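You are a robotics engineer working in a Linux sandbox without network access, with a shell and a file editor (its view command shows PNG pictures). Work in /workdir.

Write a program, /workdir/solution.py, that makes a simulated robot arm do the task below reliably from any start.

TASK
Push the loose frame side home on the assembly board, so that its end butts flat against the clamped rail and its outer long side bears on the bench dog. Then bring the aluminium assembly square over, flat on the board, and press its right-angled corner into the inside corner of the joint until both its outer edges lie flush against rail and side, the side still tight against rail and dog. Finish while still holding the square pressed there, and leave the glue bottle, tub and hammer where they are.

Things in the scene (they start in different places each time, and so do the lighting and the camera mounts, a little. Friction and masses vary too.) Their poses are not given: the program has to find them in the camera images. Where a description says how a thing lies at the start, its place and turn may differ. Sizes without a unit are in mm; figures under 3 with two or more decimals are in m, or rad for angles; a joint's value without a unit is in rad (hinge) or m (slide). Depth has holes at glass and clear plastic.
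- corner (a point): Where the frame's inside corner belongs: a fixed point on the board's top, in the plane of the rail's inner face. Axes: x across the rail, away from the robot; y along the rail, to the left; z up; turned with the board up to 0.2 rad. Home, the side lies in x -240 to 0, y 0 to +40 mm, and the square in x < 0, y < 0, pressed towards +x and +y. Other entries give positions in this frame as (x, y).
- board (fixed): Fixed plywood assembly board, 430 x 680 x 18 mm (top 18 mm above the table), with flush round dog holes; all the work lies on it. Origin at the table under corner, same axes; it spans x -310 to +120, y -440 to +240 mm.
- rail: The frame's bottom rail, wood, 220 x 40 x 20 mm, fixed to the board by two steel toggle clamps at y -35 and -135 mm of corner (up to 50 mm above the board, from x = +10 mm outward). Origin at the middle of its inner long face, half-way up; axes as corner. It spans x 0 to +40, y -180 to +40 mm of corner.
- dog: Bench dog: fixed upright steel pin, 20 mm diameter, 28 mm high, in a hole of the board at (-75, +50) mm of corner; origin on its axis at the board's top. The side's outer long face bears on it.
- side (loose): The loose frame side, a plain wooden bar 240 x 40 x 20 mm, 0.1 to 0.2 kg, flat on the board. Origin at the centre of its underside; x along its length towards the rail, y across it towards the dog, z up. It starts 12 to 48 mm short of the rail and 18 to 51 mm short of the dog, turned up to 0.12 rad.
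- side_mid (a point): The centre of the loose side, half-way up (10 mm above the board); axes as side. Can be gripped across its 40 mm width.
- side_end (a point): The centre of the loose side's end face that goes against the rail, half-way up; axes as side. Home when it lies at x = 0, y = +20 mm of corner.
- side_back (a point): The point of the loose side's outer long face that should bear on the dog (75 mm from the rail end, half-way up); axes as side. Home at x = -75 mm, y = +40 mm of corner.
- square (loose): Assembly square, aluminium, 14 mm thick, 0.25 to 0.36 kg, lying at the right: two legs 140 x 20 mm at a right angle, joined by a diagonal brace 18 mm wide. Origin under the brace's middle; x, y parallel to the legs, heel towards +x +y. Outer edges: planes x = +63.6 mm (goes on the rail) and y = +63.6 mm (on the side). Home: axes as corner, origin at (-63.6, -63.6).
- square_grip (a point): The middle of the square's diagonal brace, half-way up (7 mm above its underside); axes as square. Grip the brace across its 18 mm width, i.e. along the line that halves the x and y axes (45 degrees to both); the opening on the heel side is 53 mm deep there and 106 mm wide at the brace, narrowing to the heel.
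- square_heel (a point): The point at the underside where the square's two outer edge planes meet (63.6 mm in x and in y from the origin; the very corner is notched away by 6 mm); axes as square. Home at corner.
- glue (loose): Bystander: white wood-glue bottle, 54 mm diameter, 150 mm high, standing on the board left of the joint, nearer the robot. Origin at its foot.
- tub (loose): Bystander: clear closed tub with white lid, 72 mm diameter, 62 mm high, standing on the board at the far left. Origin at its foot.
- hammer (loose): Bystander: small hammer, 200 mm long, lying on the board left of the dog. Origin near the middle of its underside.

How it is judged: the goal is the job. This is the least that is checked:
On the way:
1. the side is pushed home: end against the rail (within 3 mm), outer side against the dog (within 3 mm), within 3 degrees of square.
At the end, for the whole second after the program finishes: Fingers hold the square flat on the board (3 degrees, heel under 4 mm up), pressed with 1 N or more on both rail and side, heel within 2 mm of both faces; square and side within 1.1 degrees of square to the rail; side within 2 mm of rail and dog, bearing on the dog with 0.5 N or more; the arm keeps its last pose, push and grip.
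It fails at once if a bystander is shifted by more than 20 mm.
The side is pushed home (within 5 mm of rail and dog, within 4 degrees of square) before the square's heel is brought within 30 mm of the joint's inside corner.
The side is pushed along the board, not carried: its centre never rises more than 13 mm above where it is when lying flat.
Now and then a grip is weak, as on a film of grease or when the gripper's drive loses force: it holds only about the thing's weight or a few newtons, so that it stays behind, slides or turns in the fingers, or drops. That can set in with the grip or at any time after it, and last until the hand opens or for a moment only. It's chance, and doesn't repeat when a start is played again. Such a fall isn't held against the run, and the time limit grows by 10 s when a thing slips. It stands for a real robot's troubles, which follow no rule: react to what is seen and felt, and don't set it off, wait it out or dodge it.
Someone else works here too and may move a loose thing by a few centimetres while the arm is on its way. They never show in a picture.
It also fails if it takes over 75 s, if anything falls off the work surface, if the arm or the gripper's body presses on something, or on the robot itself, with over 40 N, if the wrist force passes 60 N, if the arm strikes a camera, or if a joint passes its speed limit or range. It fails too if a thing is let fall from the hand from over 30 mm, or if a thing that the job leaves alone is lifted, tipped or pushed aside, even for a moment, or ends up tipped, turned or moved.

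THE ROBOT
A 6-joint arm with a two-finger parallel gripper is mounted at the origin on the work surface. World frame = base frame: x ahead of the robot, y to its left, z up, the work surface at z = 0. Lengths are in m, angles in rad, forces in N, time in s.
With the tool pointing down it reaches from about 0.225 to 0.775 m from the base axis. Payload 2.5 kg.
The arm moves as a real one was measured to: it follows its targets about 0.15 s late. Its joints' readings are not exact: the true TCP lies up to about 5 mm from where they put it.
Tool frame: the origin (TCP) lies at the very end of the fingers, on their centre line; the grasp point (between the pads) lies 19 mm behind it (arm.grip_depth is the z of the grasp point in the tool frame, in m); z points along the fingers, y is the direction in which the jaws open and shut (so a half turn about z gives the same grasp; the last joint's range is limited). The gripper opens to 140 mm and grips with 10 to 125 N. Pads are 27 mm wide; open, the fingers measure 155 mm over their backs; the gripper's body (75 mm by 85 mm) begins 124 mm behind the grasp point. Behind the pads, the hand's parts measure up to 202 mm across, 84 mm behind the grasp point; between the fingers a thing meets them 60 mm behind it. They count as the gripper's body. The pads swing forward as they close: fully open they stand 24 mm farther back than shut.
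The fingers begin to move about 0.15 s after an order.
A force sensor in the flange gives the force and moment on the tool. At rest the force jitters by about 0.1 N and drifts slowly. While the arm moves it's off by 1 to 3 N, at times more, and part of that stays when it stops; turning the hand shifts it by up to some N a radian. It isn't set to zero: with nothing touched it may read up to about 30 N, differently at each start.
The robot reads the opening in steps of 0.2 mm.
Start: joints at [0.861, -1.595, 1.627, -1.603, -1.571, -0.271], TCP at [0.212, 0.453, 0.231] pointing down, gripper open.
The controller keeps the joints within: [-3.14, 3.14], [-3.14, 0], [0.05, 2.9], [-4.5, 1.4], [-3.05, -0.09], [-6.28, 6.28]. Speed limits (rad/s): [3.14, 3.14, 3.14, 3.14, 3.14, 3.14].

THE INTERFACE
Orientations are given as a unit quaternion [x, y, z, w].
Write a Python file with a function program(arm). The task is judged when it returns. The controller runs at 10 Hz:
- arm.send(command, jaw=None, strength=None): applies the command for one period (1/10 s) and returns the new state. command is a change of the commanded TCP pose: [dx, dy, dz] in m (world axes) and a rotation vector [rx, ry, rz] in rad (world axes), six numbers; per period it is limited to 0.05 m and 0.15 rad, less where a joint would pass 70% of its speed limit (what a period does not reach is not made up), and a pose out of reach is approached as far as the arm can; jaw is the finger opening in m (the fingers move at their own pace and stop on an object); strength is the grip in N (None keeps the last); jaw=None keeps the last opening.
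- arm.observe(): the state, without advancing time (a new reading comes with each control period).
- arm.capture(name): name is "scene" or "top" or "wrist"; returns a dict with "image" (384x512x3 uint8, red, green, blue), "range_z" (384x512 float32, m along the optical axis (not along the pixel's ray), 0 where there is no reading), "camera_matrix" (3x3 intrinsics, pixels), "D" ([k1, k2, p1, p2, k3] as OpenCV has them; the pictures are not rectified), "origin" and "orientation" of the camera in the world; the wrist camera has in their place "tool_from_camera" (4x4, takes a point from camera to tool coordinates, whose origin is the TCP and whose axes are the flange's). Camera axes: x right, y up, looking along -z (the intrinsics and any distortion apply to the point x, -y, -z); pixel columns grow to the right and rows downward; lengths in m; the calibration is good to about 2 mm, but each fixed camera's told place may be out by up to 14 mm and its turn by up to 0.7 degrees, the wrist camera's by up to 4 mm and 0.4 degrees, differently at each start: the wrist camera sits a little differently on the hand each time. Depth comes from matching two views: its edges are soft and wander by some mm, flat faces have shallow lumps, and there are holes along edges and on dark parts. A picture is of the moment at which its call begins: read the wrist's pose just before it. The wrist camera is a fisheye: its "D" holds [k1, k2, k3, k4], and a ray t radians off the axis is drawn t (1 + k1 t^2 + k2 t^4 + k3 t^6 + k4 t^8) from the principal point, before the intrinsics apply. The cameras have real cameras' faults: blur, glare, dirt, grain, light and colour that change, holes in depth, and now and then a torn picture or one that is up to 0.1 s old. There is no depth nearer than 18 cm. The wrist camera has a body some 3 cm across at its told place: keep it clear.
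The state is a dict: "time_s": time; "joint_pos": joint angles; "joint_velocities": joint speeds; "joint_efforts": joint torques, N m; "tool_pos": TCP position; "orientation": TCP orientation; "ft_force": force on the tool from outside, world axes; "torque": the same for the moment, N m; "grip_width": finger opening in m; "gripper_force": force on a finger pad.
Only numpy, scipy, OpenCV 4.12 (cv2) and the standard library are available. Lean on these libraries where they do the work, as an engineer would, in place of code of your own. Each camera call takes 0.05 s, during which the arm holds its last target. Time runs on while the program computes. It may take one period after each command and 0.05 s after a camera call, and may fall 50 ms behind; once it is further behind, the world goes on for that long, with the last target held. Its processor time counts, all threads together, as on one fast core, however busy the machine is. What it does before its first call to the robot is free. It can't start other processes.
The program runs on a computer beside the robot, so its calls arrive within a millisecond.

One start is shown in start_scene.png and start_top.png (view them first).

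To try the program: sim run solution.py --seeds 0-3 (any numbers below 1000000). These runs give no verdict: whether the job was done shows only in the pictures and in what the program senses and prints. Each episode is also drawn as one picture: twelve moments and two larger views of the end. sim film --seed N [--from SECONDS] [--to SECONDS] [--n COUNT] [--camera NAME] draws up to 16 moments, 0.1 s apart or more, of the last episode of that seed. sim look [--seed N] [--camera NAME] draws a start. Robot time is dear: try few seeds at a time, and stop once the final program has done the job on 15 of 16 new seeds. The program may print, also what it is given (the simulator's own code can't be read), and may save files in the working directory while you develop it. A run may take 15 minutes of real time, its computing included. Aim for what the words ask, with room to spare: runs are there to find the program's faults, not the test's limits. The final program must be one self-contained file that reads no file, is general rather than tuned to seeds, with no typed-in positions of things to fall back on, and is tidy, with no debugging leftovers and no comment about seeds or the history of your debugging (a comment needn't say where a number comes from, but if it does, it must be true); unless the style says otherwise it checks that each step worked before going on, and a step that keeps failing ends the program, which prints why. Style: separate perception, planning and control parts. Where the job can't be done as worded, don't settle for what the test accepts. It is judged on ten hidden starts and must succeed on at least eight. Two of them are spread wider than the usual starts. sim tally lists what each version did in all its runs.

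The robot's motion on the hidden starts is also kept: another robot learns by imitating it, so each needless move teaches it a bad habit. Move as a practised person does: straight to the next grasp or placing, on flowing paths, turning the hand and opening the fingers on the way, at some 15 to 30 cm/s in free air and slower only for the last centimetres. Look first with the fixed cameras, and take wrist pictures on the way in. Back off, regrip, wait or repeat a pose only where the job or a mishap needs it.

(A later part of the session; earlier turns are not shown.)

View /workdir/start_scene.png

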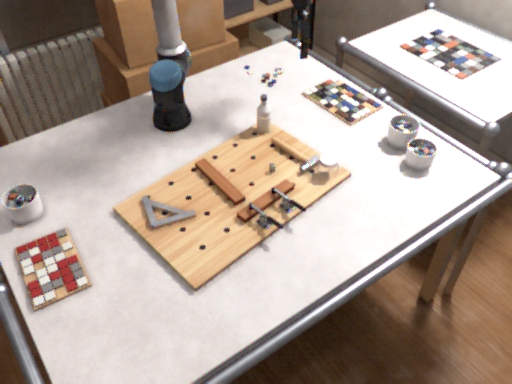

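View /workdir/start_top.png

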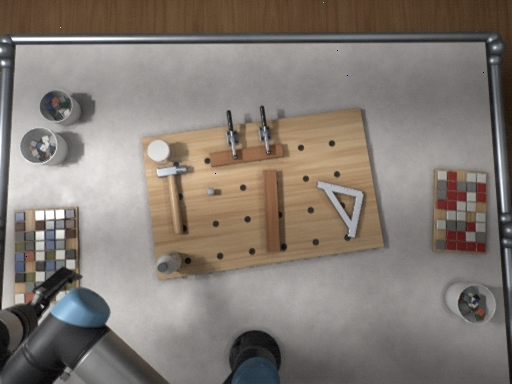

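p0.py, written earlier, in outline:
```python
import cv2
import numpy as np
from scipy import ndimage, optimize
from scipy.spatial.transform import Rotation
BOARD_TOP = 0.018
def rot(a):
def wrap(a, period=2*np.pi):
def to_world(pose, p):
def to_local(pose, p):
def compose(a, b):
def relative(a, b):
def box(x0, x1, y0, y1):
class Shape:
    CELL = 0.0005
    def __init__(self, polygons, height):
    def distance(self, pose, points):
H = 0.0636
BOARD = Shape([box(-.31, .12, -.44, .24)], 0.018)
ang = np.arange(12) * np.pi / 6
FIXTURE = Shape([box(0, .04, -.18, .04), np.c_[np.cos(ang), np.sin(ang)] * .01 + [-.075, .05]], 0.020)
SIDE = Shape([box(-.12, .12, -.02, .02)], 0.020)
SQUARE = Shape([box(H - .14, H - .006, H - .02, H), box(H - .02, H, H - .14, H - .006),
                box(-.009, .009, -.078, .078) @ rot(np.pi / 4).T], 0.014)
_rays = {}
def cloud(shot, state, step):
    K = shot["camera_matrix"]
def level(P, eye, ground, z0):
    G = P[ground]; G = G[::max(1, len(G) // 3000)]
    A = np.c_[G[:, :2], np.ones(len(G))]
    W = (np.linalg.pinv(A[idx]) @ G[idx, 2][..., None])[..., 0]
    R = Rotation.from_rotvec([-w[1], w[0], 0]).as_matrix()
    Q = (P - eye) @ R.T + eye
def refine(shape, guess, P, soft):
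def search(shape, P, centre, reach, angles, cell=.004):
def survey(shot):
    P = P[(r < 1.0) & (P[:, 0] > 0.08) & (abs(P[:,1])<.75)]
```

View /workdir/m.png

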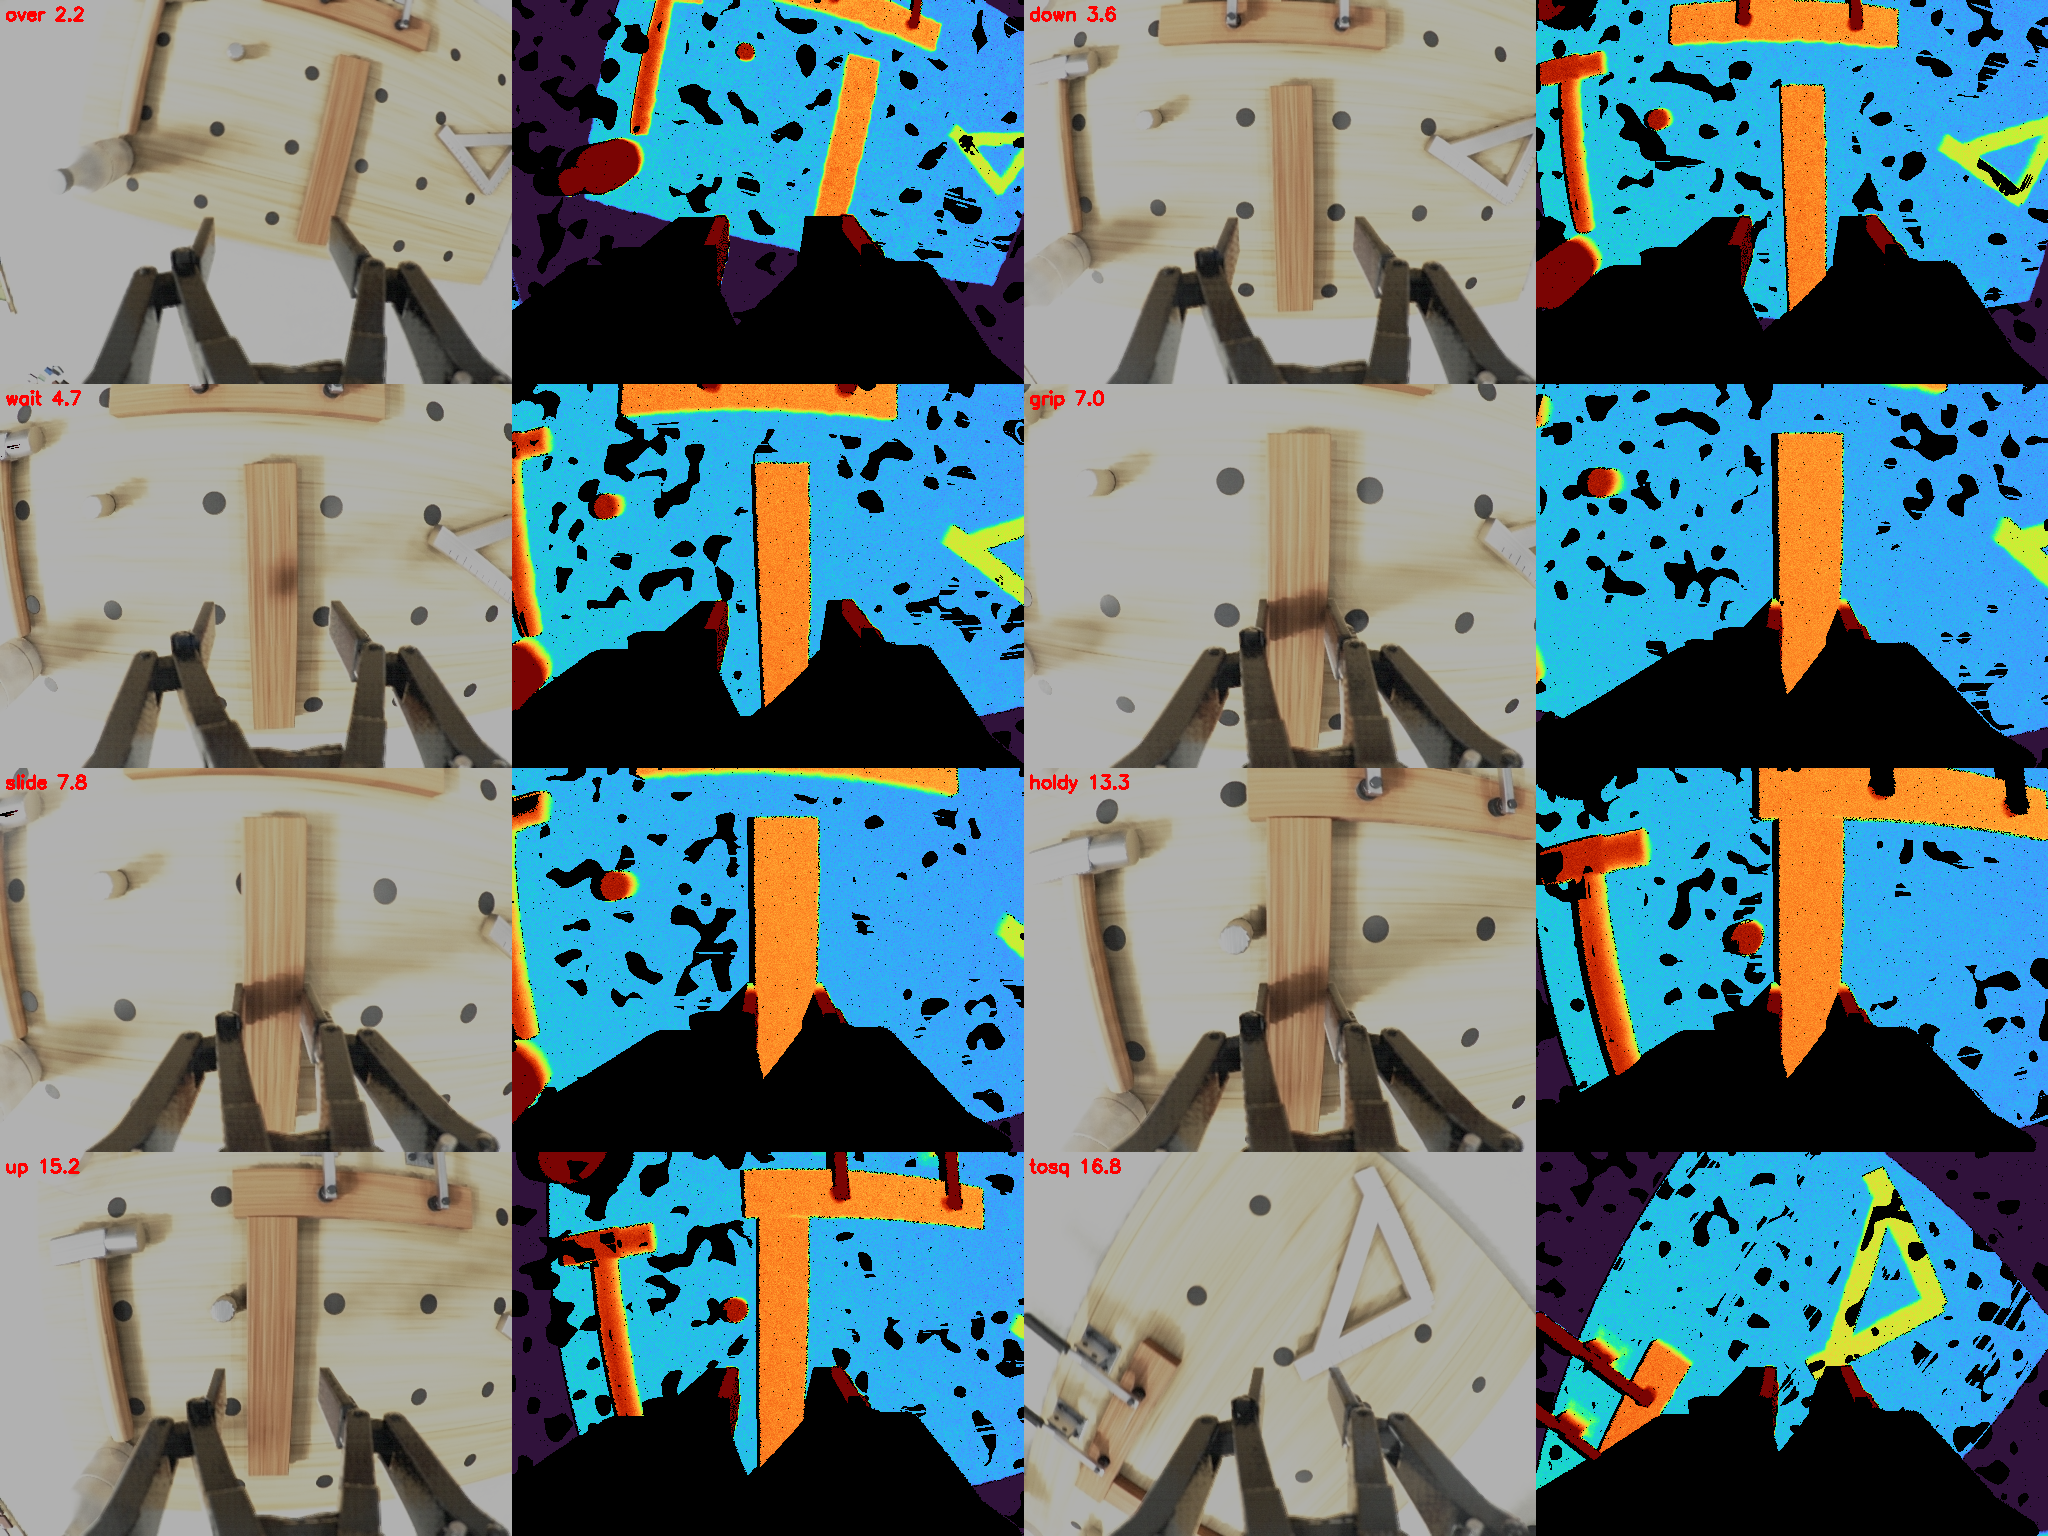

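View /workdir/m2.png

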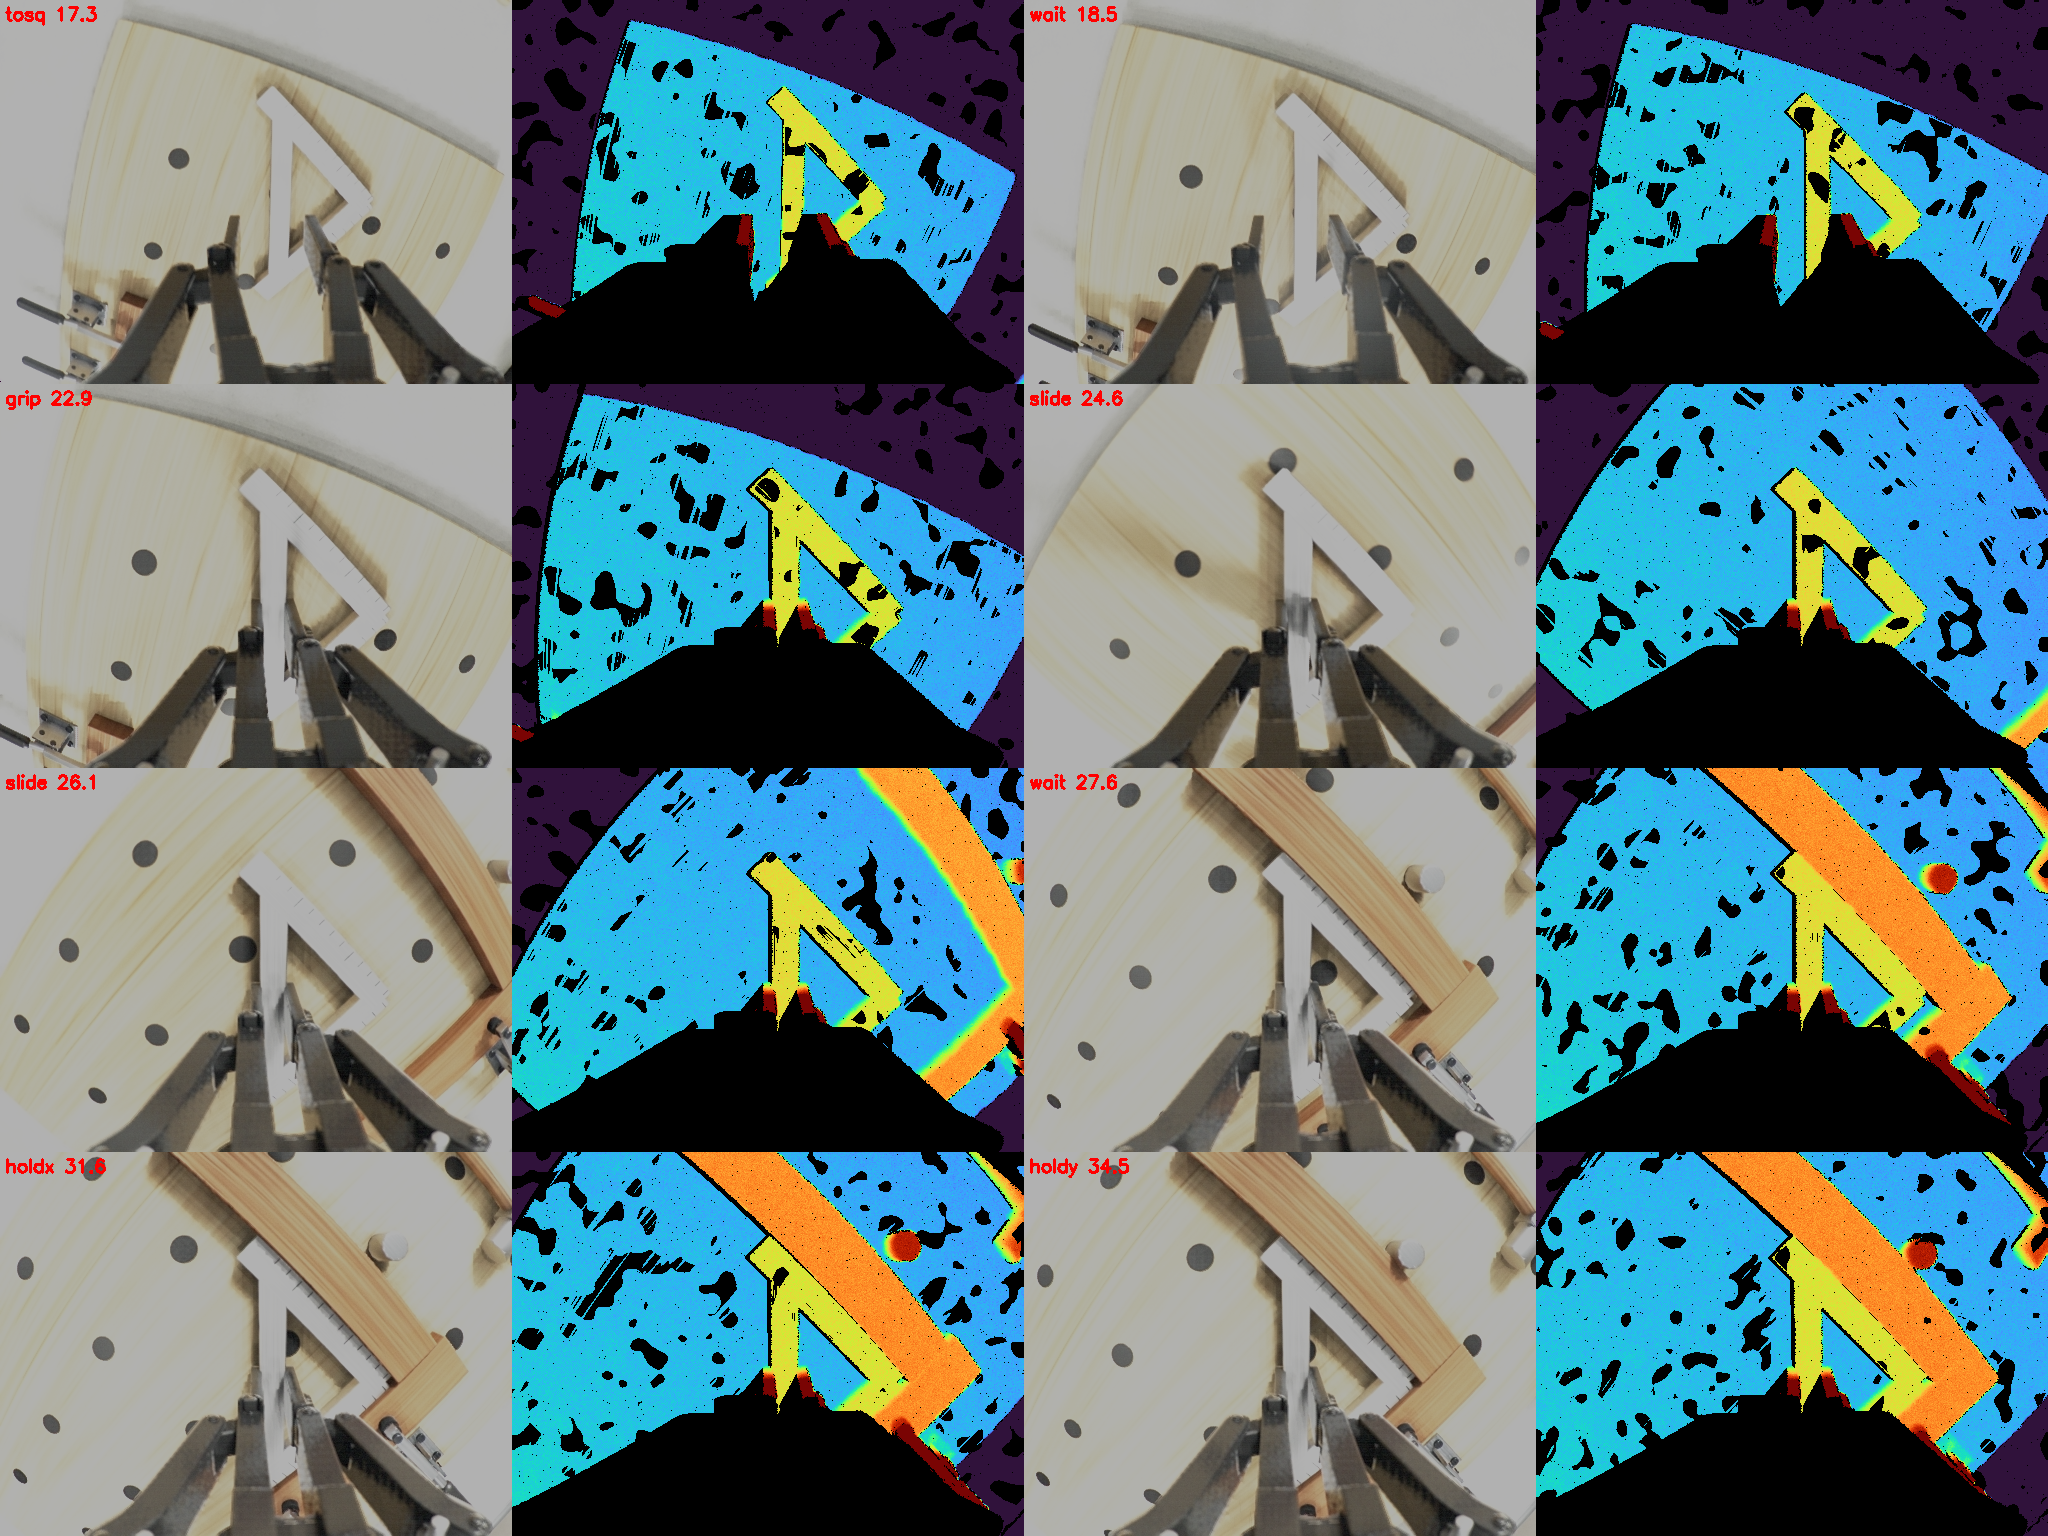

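```bash
cd /workdir; awk '$1>=31.9' o.txt | cut -c1-130; cat > t1.py <<'E'
from p0 import *
import pickle,time
log,shots,r,top=pickle.load(open('logs/ex.pkl','rb'))
np.set_printoptions(precision=2,suppress=True,linewidth=220)
u=np.array([1e3,1e3,57.3])
b=np.array([0.6705,0.0307,-0.176])
for tag,s,c in shots[:-1]:
    t=time.time()
    M=Rotation.from_quat(s['orientation']).as_matrix();tool=np.r_[s['tool_pos'][:2],np.arctan2(M[1,0],M[0,0])]
    P,eye=cloud(c,s,2);P,w,off=level(P,eye,(BOARD.distance(b,P[:,:2])<-.02),BOARD_TOP);P=P[(P[:,2]<.026)&(P[:,2]>-.008)]
    t1=time.time()
    out=f"{s['time_s']:.1f} {tag:6} tilt {w[:2]*57.3} off {off*1e3:.1f} "
    if s['time_s']<16:
        sc,side=search(SIDE,P[FIXTURE.distance(b,P[:,:2])>.006],to_world(b,[-.14,-.05]),.12,b[2]+np.arange(-.1,.11,.05))
        Q=P[(SIDE.distance(side,P[:,:2])>.006)]
        fix,e,g=refine(FIXTURE,b,Q,.0015);side,e2,g2=refine(SIDE,side,P[FIXTURE.distance(fix,P[:,:2])>.004],.0015)
        out+=f"fix {fix*u} {e:.2f} {g:.1f} side {sc:.2f} w{side*u} t{relative(tool,side)*u} f{relative(fix,side)*u} {e2:.2f} {g2:.1f}"
    else:
        P=P[P[:,2]<.017]
        sc,sq=search(SQUARE,P,tool[:2],.1,np.arange(0,6.28,.1))
        sq,e,g=refine(SQUARE,sq,P,.0015)
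        out+=f"sq {sc:.2f} w{sq*u} t{relative(tool,sq)*u} {e:.2f} {g:.1f}"
    print(out,f"{t1-t:.3f} {time.time()-t1:.3f}")
E
OMP_NUM_THREADS=1 python3 t1.py
```

```text
31.9 pushy  [595.   91.5  24.5] [-1.5 -1.2 -0.6] -236.67 0.01 [-18.6  -8.5   4.3] [-98. 478.  44.] 14.8 52
31.9 pushy  [595.   92.   24.5] [-1.5 -1.5 -0.6] -236.67 0.00 [-18.7  -9.5   4. ] [-117.  480.   48.] 14.8 52
32.0 pushy  [595.   92.5  24.5] [-1.5 -1.5 -0.6] -236.67 0.00 [-18.4  -9.6   4.1] [-117.  480.   48.] 14.8 52
32.1 pushy  [595.   93.   24.5] [-1.5 -1.5 -0.6] -236.67 0.00 [-18.2  -9.7   4.3] [-118.  480.   49.] 14.8 52
32.2 pushy  [595.   93.5  24.5] [-1.5 -1.5 -0.6] -236.67 0.00 [-17.9  -9.8   3.6] [-126.  474.   52.] 14.8 52
32.4 pushy  [595.   94.   24.5] [-1.5 -1.5 -0.6] -236.67 0.00 [-18.4  -9.8   3.6] [-125.  473.   52.] 14.8 52
32.5 pushy  [595.   94.5  24.5] [-1.5 -1.5 -0.6] -236.67 0.00 [-17.9  -9.9   3.5] [-125.  473.   52.] 14.8 52
32.5 pushy  [595.   95.   24.5] [-1.5 -1.5 -0.6] -236.67 0.00 [-18.  -10.2   3.7] [-126.  476.   52.] 14.8 52
32.6 pushy  [595.   95.5  24.5] [-1.5 -1.5 -0.6] -236.67 0.00 [-17.9 -10.4   3.9] [-127.  476.   53.] 14.8 52
32.8 pushy  [595.   96.   24.5] [-1.5 -1.5 -0.6] -236.67 0.00 [-17.8 -10.2   4.1] [-126.  476.   53.] 14.8 52
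32.9 pushy  [595.   96.5  24.5] [-1.5 -1.5 -0.6] -236.67 0.00 [-18.5 -10.5   4. ] [-126.  477.   53.] 14.8 52
33.0 pushy  [595.   97.   24.5] [-1.5 -1.5 -0.6] -236.67 0.00 [-18.  -10.2   3.8] [-127.  479.   53.] 14.8 52
33.0 pushy  [595.   97.5  24.5] [-1.5 -1.5 -0.6] -236.67 0.00 [-18.2 -10.1   4.2] [-127.  479.   53.] 14.8 52
33.1 pushy  [595.   98.   24.5] [-1.5 -1.5 -0.6] -236.67 0.00 [-17.9 -10.1   4.1] [-126.  478.   53.] 14.8 52
33.2 pushy  [595.   98.5  24.5] [-1.5 -1.5 -0.6] -236.67 0.00 [-18.  -10.    4.1] [-127.  479.   53.] 14.8 52
33.4 pushy  [595.   99.   24.5] [-1.5 -1.5 -0.6] -236.67 0.00 [-17.7 -10.3   4.1] [-128.  480.   54.] 14.8 52
33.5 pushy  [595.   99.5  24.5] [-1.5 -1.7 -0.6] -236.67 0.00 [-18.2 -11.9   4. ] [-191.  492.   54.] 14.8 52
33.5 pushy  [595.  100.   24.5] [-1.5 -2.1 -0.6] -236.67 -0.01 [-18.  -14.7   3.8] [-273.  512.   55.] 14.8 52
33.6 pushy  [595.  100.5  24.5] [-1.5 -2.5 -0.6] -236.67 -0.02 [-18.1 -17.1   4. ] [-355.  533.   56.] 14.8 52
33.8 holdy  [595.  100.5  24.5] [-1.5 -2.4 -0.6] -236.67 -0.04 [-18.1 -19.4   3.8] [-419.  549.   58.] 14.8 52
33.9 holdy  [595.  100.5  24.5] [-1.5 -2.3 -0.6] -236.67 -0.04 [-18.4 -20.    3.8] [-440.  556.   59.] 14.8 52
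34.0 holdy  [595.  100.5  24.5] [-1.5 -2.3 -0.6] -236.67 -0.05 [-18.4 -20.1   4. ] [-446.  558.   60.] 14.8 52
34.0 holdy  [595.  100.5  24.5] [-1.5 -2.3 -0.6] -236.67 -0.05 [-18.5 -20.2   4. ] [-446.  559.   60.] 14.8 52
34.1 holdy  [595.  100.5  24.5] [-1.5 -2.3 -0.6] -236.67 -0.05 [-18.  -20.    3.9] [-446.  559.   60.] 14.8 52
34.2 holdy  [595.  100.5  24.5] [-1.5 -2.3 -0.6] -236.67 -0.05 [-18.5 -20.3   4. ] [-446.  559.   61.] 14.8 52
34.4 holdy  [595.  100.5  24.5] [-1.5 -2.3 -0.6] -236.67 -0.05 [-18.1 -20.1   3.9] [-447.  559.   59.] 14.8 52
34.5 holdy  [595.  100.5  24.5] [-1.5 -2.3 -0.6] -236.67 -0.05 [-18.5 -20.3   3.9] [-447.  559.   60.] 14.8 52
34.6 twist  [595.  100.5  24.5] [-1.5 -2.3 -0.6] -236.65 -0.06 [-18.4 -20.1   3.9] [-448.  559.   60.] 14.8 52
34.7 twist  [595.  100.5  24.5] [-1.5 -2.3 -0.6] -236.62 -0.09 [-18.3 -20.1   3.9] [-447.  560.   57.] 14.8 52
34.8 twist  [595.  100.5  24.5] [-1.5 -2.3 -0.6] -236.56 -0.12 [-18.5 -20.    3.8] [-448.  559.   54.] 14.8 52
34.9 twist  [595.  100.5  24.5] [-1.5 -2.3 -0.6] -236.49 -0.14 [-18.6 -20.4   3.9] [-446.  559.   51.] 14.8 52
35.0 twist  [595.  100.5  24.5] [-1.4 -2.3 -0.6] -236.41 -0.16 [-18.3 -20.1   3.7] [-444.  558.   46.] 14.8 52
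35.1 twist  [595.  100.5  24.5] [-1.4 -2.3 -0.6] -236.32 -0.18 [-18.  -19.9   3.9] [-443.  553.   41.] 14.8 52
35.2 twist  [595.  100.5  24.5] [-1.4 -2.3 -0.6] -236.24 -0.18 [-18.2 -19.8   3.5] [-442.  547.   34.] 14.8 52
35.3 twist  [595.  100.5  24.5] [-1.4 -2.3 -0.6] -236.16 -0.18 [-17.8 -19.8   3.1] [-443.  529.   33.] 14.8 52
35.4 twist  [595.  100.5  24.5] [-1.4 -2.3 -0.6] -236.09 -0.17 [-17.  -19.8   2.5] [-443.  511.   32.] 14.8 52
35.5 twist  [595.  100.5  24.5] [-1.3 -2.3 -0.6] -236.03 -0.16 [-16.5 -19.8   2.5] [-444.  493.   32.] 14.8 52
35.6 twist  [595.  100.5  24.5] [-1.3 -2.3 -0.6] -235.99 -0.13 [-16.2 -19.7   2.1] [-443.  480.   30.] 14.8 52
35.7 twist  [595.  100.5  24.5] [-1.2 -2.3 -0.6] -235.98 -0.10 [-16.  -19.8   1.8] [-445.  470.   30.] 14.8 52
35.8 hold   [595.  100.5  24.5] [-1.2 -2.3 -0.6] -235.98 -0.08 [-15.7 -19.6   1.6] [-444.  467.   29.] 14.8 52
35.9 hold   [595.  100.5  24.5] [-1.2 -2.3 -0.6] -235.98 -0.07 [-15.9 -19.7   1.9] [-443.  466.   26.] 14.8 52
36.0 hold   [595.  100.5  24.5] [-1.2 -2.3 -0.6] -235.98 -0.07 [-15.9 -19.7   1.9] [-443.  466.   27.] 14.8 52
36.1 hold   [595.  100.5  24.5] [-1.2 -2.3 -0.6] -235.98 -0.06 [-15.8 -19.7   1.8] [-444.  468.   27.] 14.8 52
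36.2 twist  [595.  100.5  24.5] [-1.2 -2.3 -0.6] -236.01 -0.04 [-15.7 -19.9   1.9] [-444.  467.   29.] 14.8 52
36.3 twist  [595.  100.5  24.5] [-1.2 -2.3 -0.6] -236.08 0.02 [-15.9 -19.6   1.7] [-445.  467.   33.] 14.8 52
36.4 twist  [595.  100.5  24.5] [-1.2 -2.3 -0.6] -236.20 0.07 [-15.7 -19.6   1.6] [-445.  468.   38.] 14.8 52
36.5 twist  [595.  100.5  24.5] [-1.2 -2.3 -0.6] -236.34 0.13 [-15.7 -19.6   1.8] [-447.  469.   45.] 14.8 52
36.6 twist  [595.  100.5  24.5] [-1.2 -2.3 -0.6] -236.50 0.17 [-15.7 -19.6   1.7] [-449.  469.   56.] 14.8 52
36.7 twist  [595.  100.5  24.5] [-1.2 -2.3 -0.6] -236.67 0.19 [-15.9 -19.9   2. ] [-451.  471.   68.] 14.8 52
36.8 twist  [595.  100.5  24.5] [-1.2 -2.3 -0.6] -236.84 0.21 [-16.  -19.8   1.9] [-451.  473.   79.] 14.8 52
36.9 twist  [595.  100.5  24.5] [-1.2 -2.3 -0.6] -237.00 0.21 [-15.9 -20.    2.1] [-453.  475.   88.] 14.8 52
37.0 twist  [595.  100.5  24.5] [-1.2 -2.3 -0.6] -237.14 0.19 [-15.8 -19.8   2.2] [-455.  476.   97.] 14.8 53
37.1 twist  [595.  100.5  24.5] [-1.2 -2.3 -0.6] -237.25 0.16 [-15.6 -20.1   2.2] [-455.  478.  106.] 14.8 53
37.2 twist  [595.  100.5  24.5] [-1.3 -2.3 -0.6] -237.33 0.12 [-15.8 -20.3   2. ] [-456.  479.  111.] 14.8 53
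37.3 twist  [595.  100.5  24.5] [-1.3 -2.3 -0.6] -237.36 0.06 [-15.8 -20.2   2.1] [-458.  480.  116.] 14.8 53
37.4 hold   [595.  100.5  24.5] [-1.3 -2.3 -0.6] -237.36 0.01 [-15.8 -20.1   2.2] [-459.  482.  118.] 14.8 54
37.5 hold   [595.  100.5  24.5] [-1.3 -2.3 -0.6] -237.36 -0.01 [-15.6 -20.4   2.2] [-460.  482.  119.] 14.8 54
37.6 hold   [595.  100.5  24.5] [-1.3 -2.3 -0.6] -237.36 -0.01 [-16.1 -20.1   1.9] [-460.  481.  120.] 14.8 54
37.7 hold   [595.  100.5  24.5] [-1.3 -2.3 -0.6] -237.36 -0.01 [-15.9 -20.4   2. ] [-459.  481.  119.] 14.8 54
37.8 twist  [595.  100.5  24.5] [-1.3 -2.3 -0.6] -237.34 -0.03 [-15.9 -20.1   2. ] [-460.  481.  119.] 14.8 54
37.9 twist  [595.  100.5  24.5] [-1.3 -2.3 -0.6] -237.30 -0.05 [-16.1 -20.2   2.3] [-459.  482.  116.] 14.8 54
38.0 twist  [595.  100.5  24.5] [-1.3 -2.3 -0.6] -237.25 -0.08 [-15.7 -20.1   2.2] [-459.  481.  115.] 14.8 54
38.1 twist  [595.  100.5  24.5] [-1.3 -2.3 -0.6] -237.18 -0.11 [-15.8 -20.2   2.6] [-459.  481.  113.] 14.8 53
38.2 twist  [595.  100.5  24.5] [-1.3 -2.3 -0.6] -237.10 -0.13 [-15.8 -20.3   2.4] [-460.  482.  110.] 14.8 53
38.3 twist  [595.  100.5  24.5] [-1.3 -2.3 -0.6] -237.01 -0.14 [-15.7 -20.1   1.9] [-458.  482.  105.] 14.8 53
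38.4 twist  [595.  100.5  24.5] [-1.3 -2.3 -0.6] -236.93 -0.15 [-15.9 -20.4   2.3] [-457.  482.  101.] 14.8 53
38.5 twist  [595.  100.5  24.5] [-1.3 -2.3 -0.6] -236.85 -0.15 [-15.7 -20.2   2.2] [-456.  480.   97.] 14.8 53
38.6 twist  [595.  100.5  24.5] [-1.3 -2.3 -0.6] -236.78 -0.14 [-16. -20.   2.] [-456.  482.   92.] 14.8 53
38.7 twist  [595.  100.5  24.5] [-1.3 -2.3 -0.6] -236.72 -0.13 [-15.8 -20.1   2. ] [-454.  482.   88.] 14.8 52
38.8 twist  [595.  100.5  24.5] [-1.3 -2.3 -0.6] -236.68 -0.10 [-15.8 -19.9   2.1] [-453.  482.   82.] 14.8 52
38.9 twist  [595.  100.5  24.5] [-1.3 -2.3 -0.6] -236.67 -0.07 [-15.8 -20.    2.2] [-452.  481.   81.] 14.8 52
39.0 hold   [595.  100.5  24.5] [-1.3 -2.3 -0.6] -236.67 -0.05 [-16.1 -20.2   2. ] [-452.  482.   79.] 14.8 52
39.1 hold   [595.  100.5  24.5] [-1.3 -2.3 -0.6] -236.67 -0.04 [-15.9 -19.9   2.3] [-452.  481.   79.] 14.8 52
39.2 hold   [595.  100.5  24.5] [-1.3 -2.3 -0.6] -236.67 -0.04 [-16.  -19.9   1.9] [-451.  481.   79.] 14.8 52
39.3 hold   [595.  100.5  24.5] [-1.3 -2.3 -0.6] -236.67 -0.04 [-16.1 -19.7   2. ] [-453.  481.   79.] 14.8 52
2.2 over   tilt [-0.13  0.23] off 4.9 fix [672.87  32.06 -10.26] 0.20 2.0 side 0.69 w[494.22 -35.19  -7.02] t[ 30.09 -85.77 -10.7 ] f[-163.81  -98.      3.24] 0.14 1.6 0.010 0.050
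3.2 down   tilt [-0.1   0.27] off 5.0 fix [670.07  31.5   -9.98] 0.15 0.8 side 0.87 w[491.79 -34.3   -7.06] t[-15.91  -2.94   1.61] f[-164.18  -95.7     2.92] 0.07 0.6 0.007 0.037
3.6 down   tilt [-0.12  0.27] off 4.7 fix [670.95  31.79  -9.94] 0.16 1.2 side 0.83 w[492.78 -34.12  -6.88] t[-15.08  -2.56   1.8 ] f[-164.12  -95.67    3.06] 0.05 1.0 0.006 0.044
4.1 down   tilt [-0.09  0.27] off 4.6 fix [670.29  30.88 -10.12] 0.18 0.2 side 0.75 w[492.19 -34.01  -7.01] t[-15.28  -2.61   1.67] f[-163.92  -95.18    3.12] 0.04 1.4 0.006 0.048
4.7 wait   tilt [-0.07  0.26] off 4.6 fix [670.27  30.61 -10.12] 0.18 0.3 side 0.74 w[492.23 -34.08  -6.97] t[-15.29  -2.66   1.71] f[-163.91  -94.95    3.14] 0.04 1.6 0.006 0.044
5.2 down2  tilt [-0.07  0.27] off 4.5 fix [670.51  30.96 -10.17] 0.20 0.3 side 0.73 w[492.05 -33.85  -6.92] t[-9.19 -1.2   1.02] f[-164.21  -95.31    3.25] 0.04 1.6 0.006 0.044
7.0 grip   tilt [-0.08  0.25] off 4.3 fix [670.67  30.46 -10.1 ] 0.21 -0.3 side 0.53 w[492.53 -34.17  -6.27] t[ 0.01 -0.1   0.66] f[-164.04  -94.86    3.82] 0.09 2.8 0.006 0.045
7.8 slide  tilt [-0.09  0.27] off 4.3 fix [670.77  30.66 -10.04] 0.22 -0.2 side 0.53 w[509.46  -4.09  -7.68] t[ 0.04 -0.36  0.75] f[-152.77  -62.34    2.36] 0.08 2.8 0.006 0.047
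9.2 wait   tilt [-0.    0.29] off 4.6 fix [672.27  30.8  -10.06] 0.17 0.1 side 0.47 w[546.62  64.22 -11.06] t[-0.33 -0.27  0.61] f[-129.55   10.97   -1.  ] 0.09 2.9 0.006 0.048
12.0 holdx  tilt [0.02 0.27] off 4.7 fix [672.53  31.02  -9.97] 0.15 0.4 side 0.45 w[552.82  63.64 -11.16] t[-2.63 -0.2   0.47] f[-123.55   11.41   -1.19] 0.09 3.0 0.006 0.051
13.3 holdy  tilt [0.03 0.31] off 4.7 fix [672.57  30.98  -9.98] 0.14 0.5 side 0.45 w[553.26  63.84 -11.18] t[-2.26 -0.7   0.51] f[-123.2    11.68   -1.2 ] 0.09 2.8 0.006 0.051
15.2 up     tilt [-0.02  0.28] off 4.9 fix [671.99  30.96  -9.9 ] 0.13 0.4 side 0.67 w[554.53  64.26 -11.69] t[-2.32 -1.59 -0.04] f[-121.44   12.6    -1.79] 0.04 1.5 0.006 0.045
16.8 tosq   tilt [0.24 0.28] off 5.0 sq 0.77 w[ 533.7  -279.08  143.91] t[  69.82  -48.55 -151.63] 0.13 0.8 0.007 0.067
17.3 tosq   tilt [0.3  0.14] off 5.2 sq 0.63 w[ 533.42 -278.12  144.07] t[   2.25  -11.14 -135.5 ] 0.10 0.5 0.006 0.064
17.8 down   tilt [0.31 0.13] off 0.1 sq 0.62 w[ 533.63 -278.19  144.13] t[  -4.41   -9.67 -133.98] 0.09 0.4 0.005 0.062
18.5 wait   tilt [0.31 0.15] off 5.0 sq 0.59 w[ 533.82 -278.08  143.85] t[  -4.43   -9.38 -134.25] 0.09 0.7 0.006 0.065
22.9 grip   tilt [0.32 0.15] off 4.8 sq 0.51 w[ 533.21 -277.93  144.03] t[  -0.43   -0.77 -134.82] 0.11 0.8 0.006 0.064
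24.6 slide  tilt [ 0.37 -0.23] off 4.5 sq 0.52 w[ 525.86 -199.31   78.25] t[  -0.18   -1.08 -134.93] 0.11 1.0 0.006 0.066
26.1 slide  tilt [-0.04 -0.42] off 4.3 sq 0.54 w[516.48 -95.53 350.26] t[   0.32   -0.53 -134.86] 0.11 1.0 0.006 0.071
26.6 slide  tilt [-0.03 -0.43] off 4.2 sq 0.53 w[536.97 -74.26 348.47] t[   0.31   -0.55 -134.9 ] 0.12 1.0 0.009 0.077
27.6 wait   tilt [-0.04 -0.42] off 4.5 sq 0.43 w[586.1  -27.45 348.78] t[   0.5    -0.98 -134.6 ] 0.12 1.2 0.006 0.066
31.6 holdx  tilt [-0.01 -0.42] off 4.6 sq 0.42 w[599.7  -30.27 349.38] t[   0.87   -0.89 -134.02] 0.12 1.2 0.006 0.067
34.5 holdy  tilt [ 0.   -0.39] off 4.6 sq 0.41 w[601.6  -22.87 349.82] t[   0.45   -0.82 -133.52] 0.13 1.1 0.006 0.067
```

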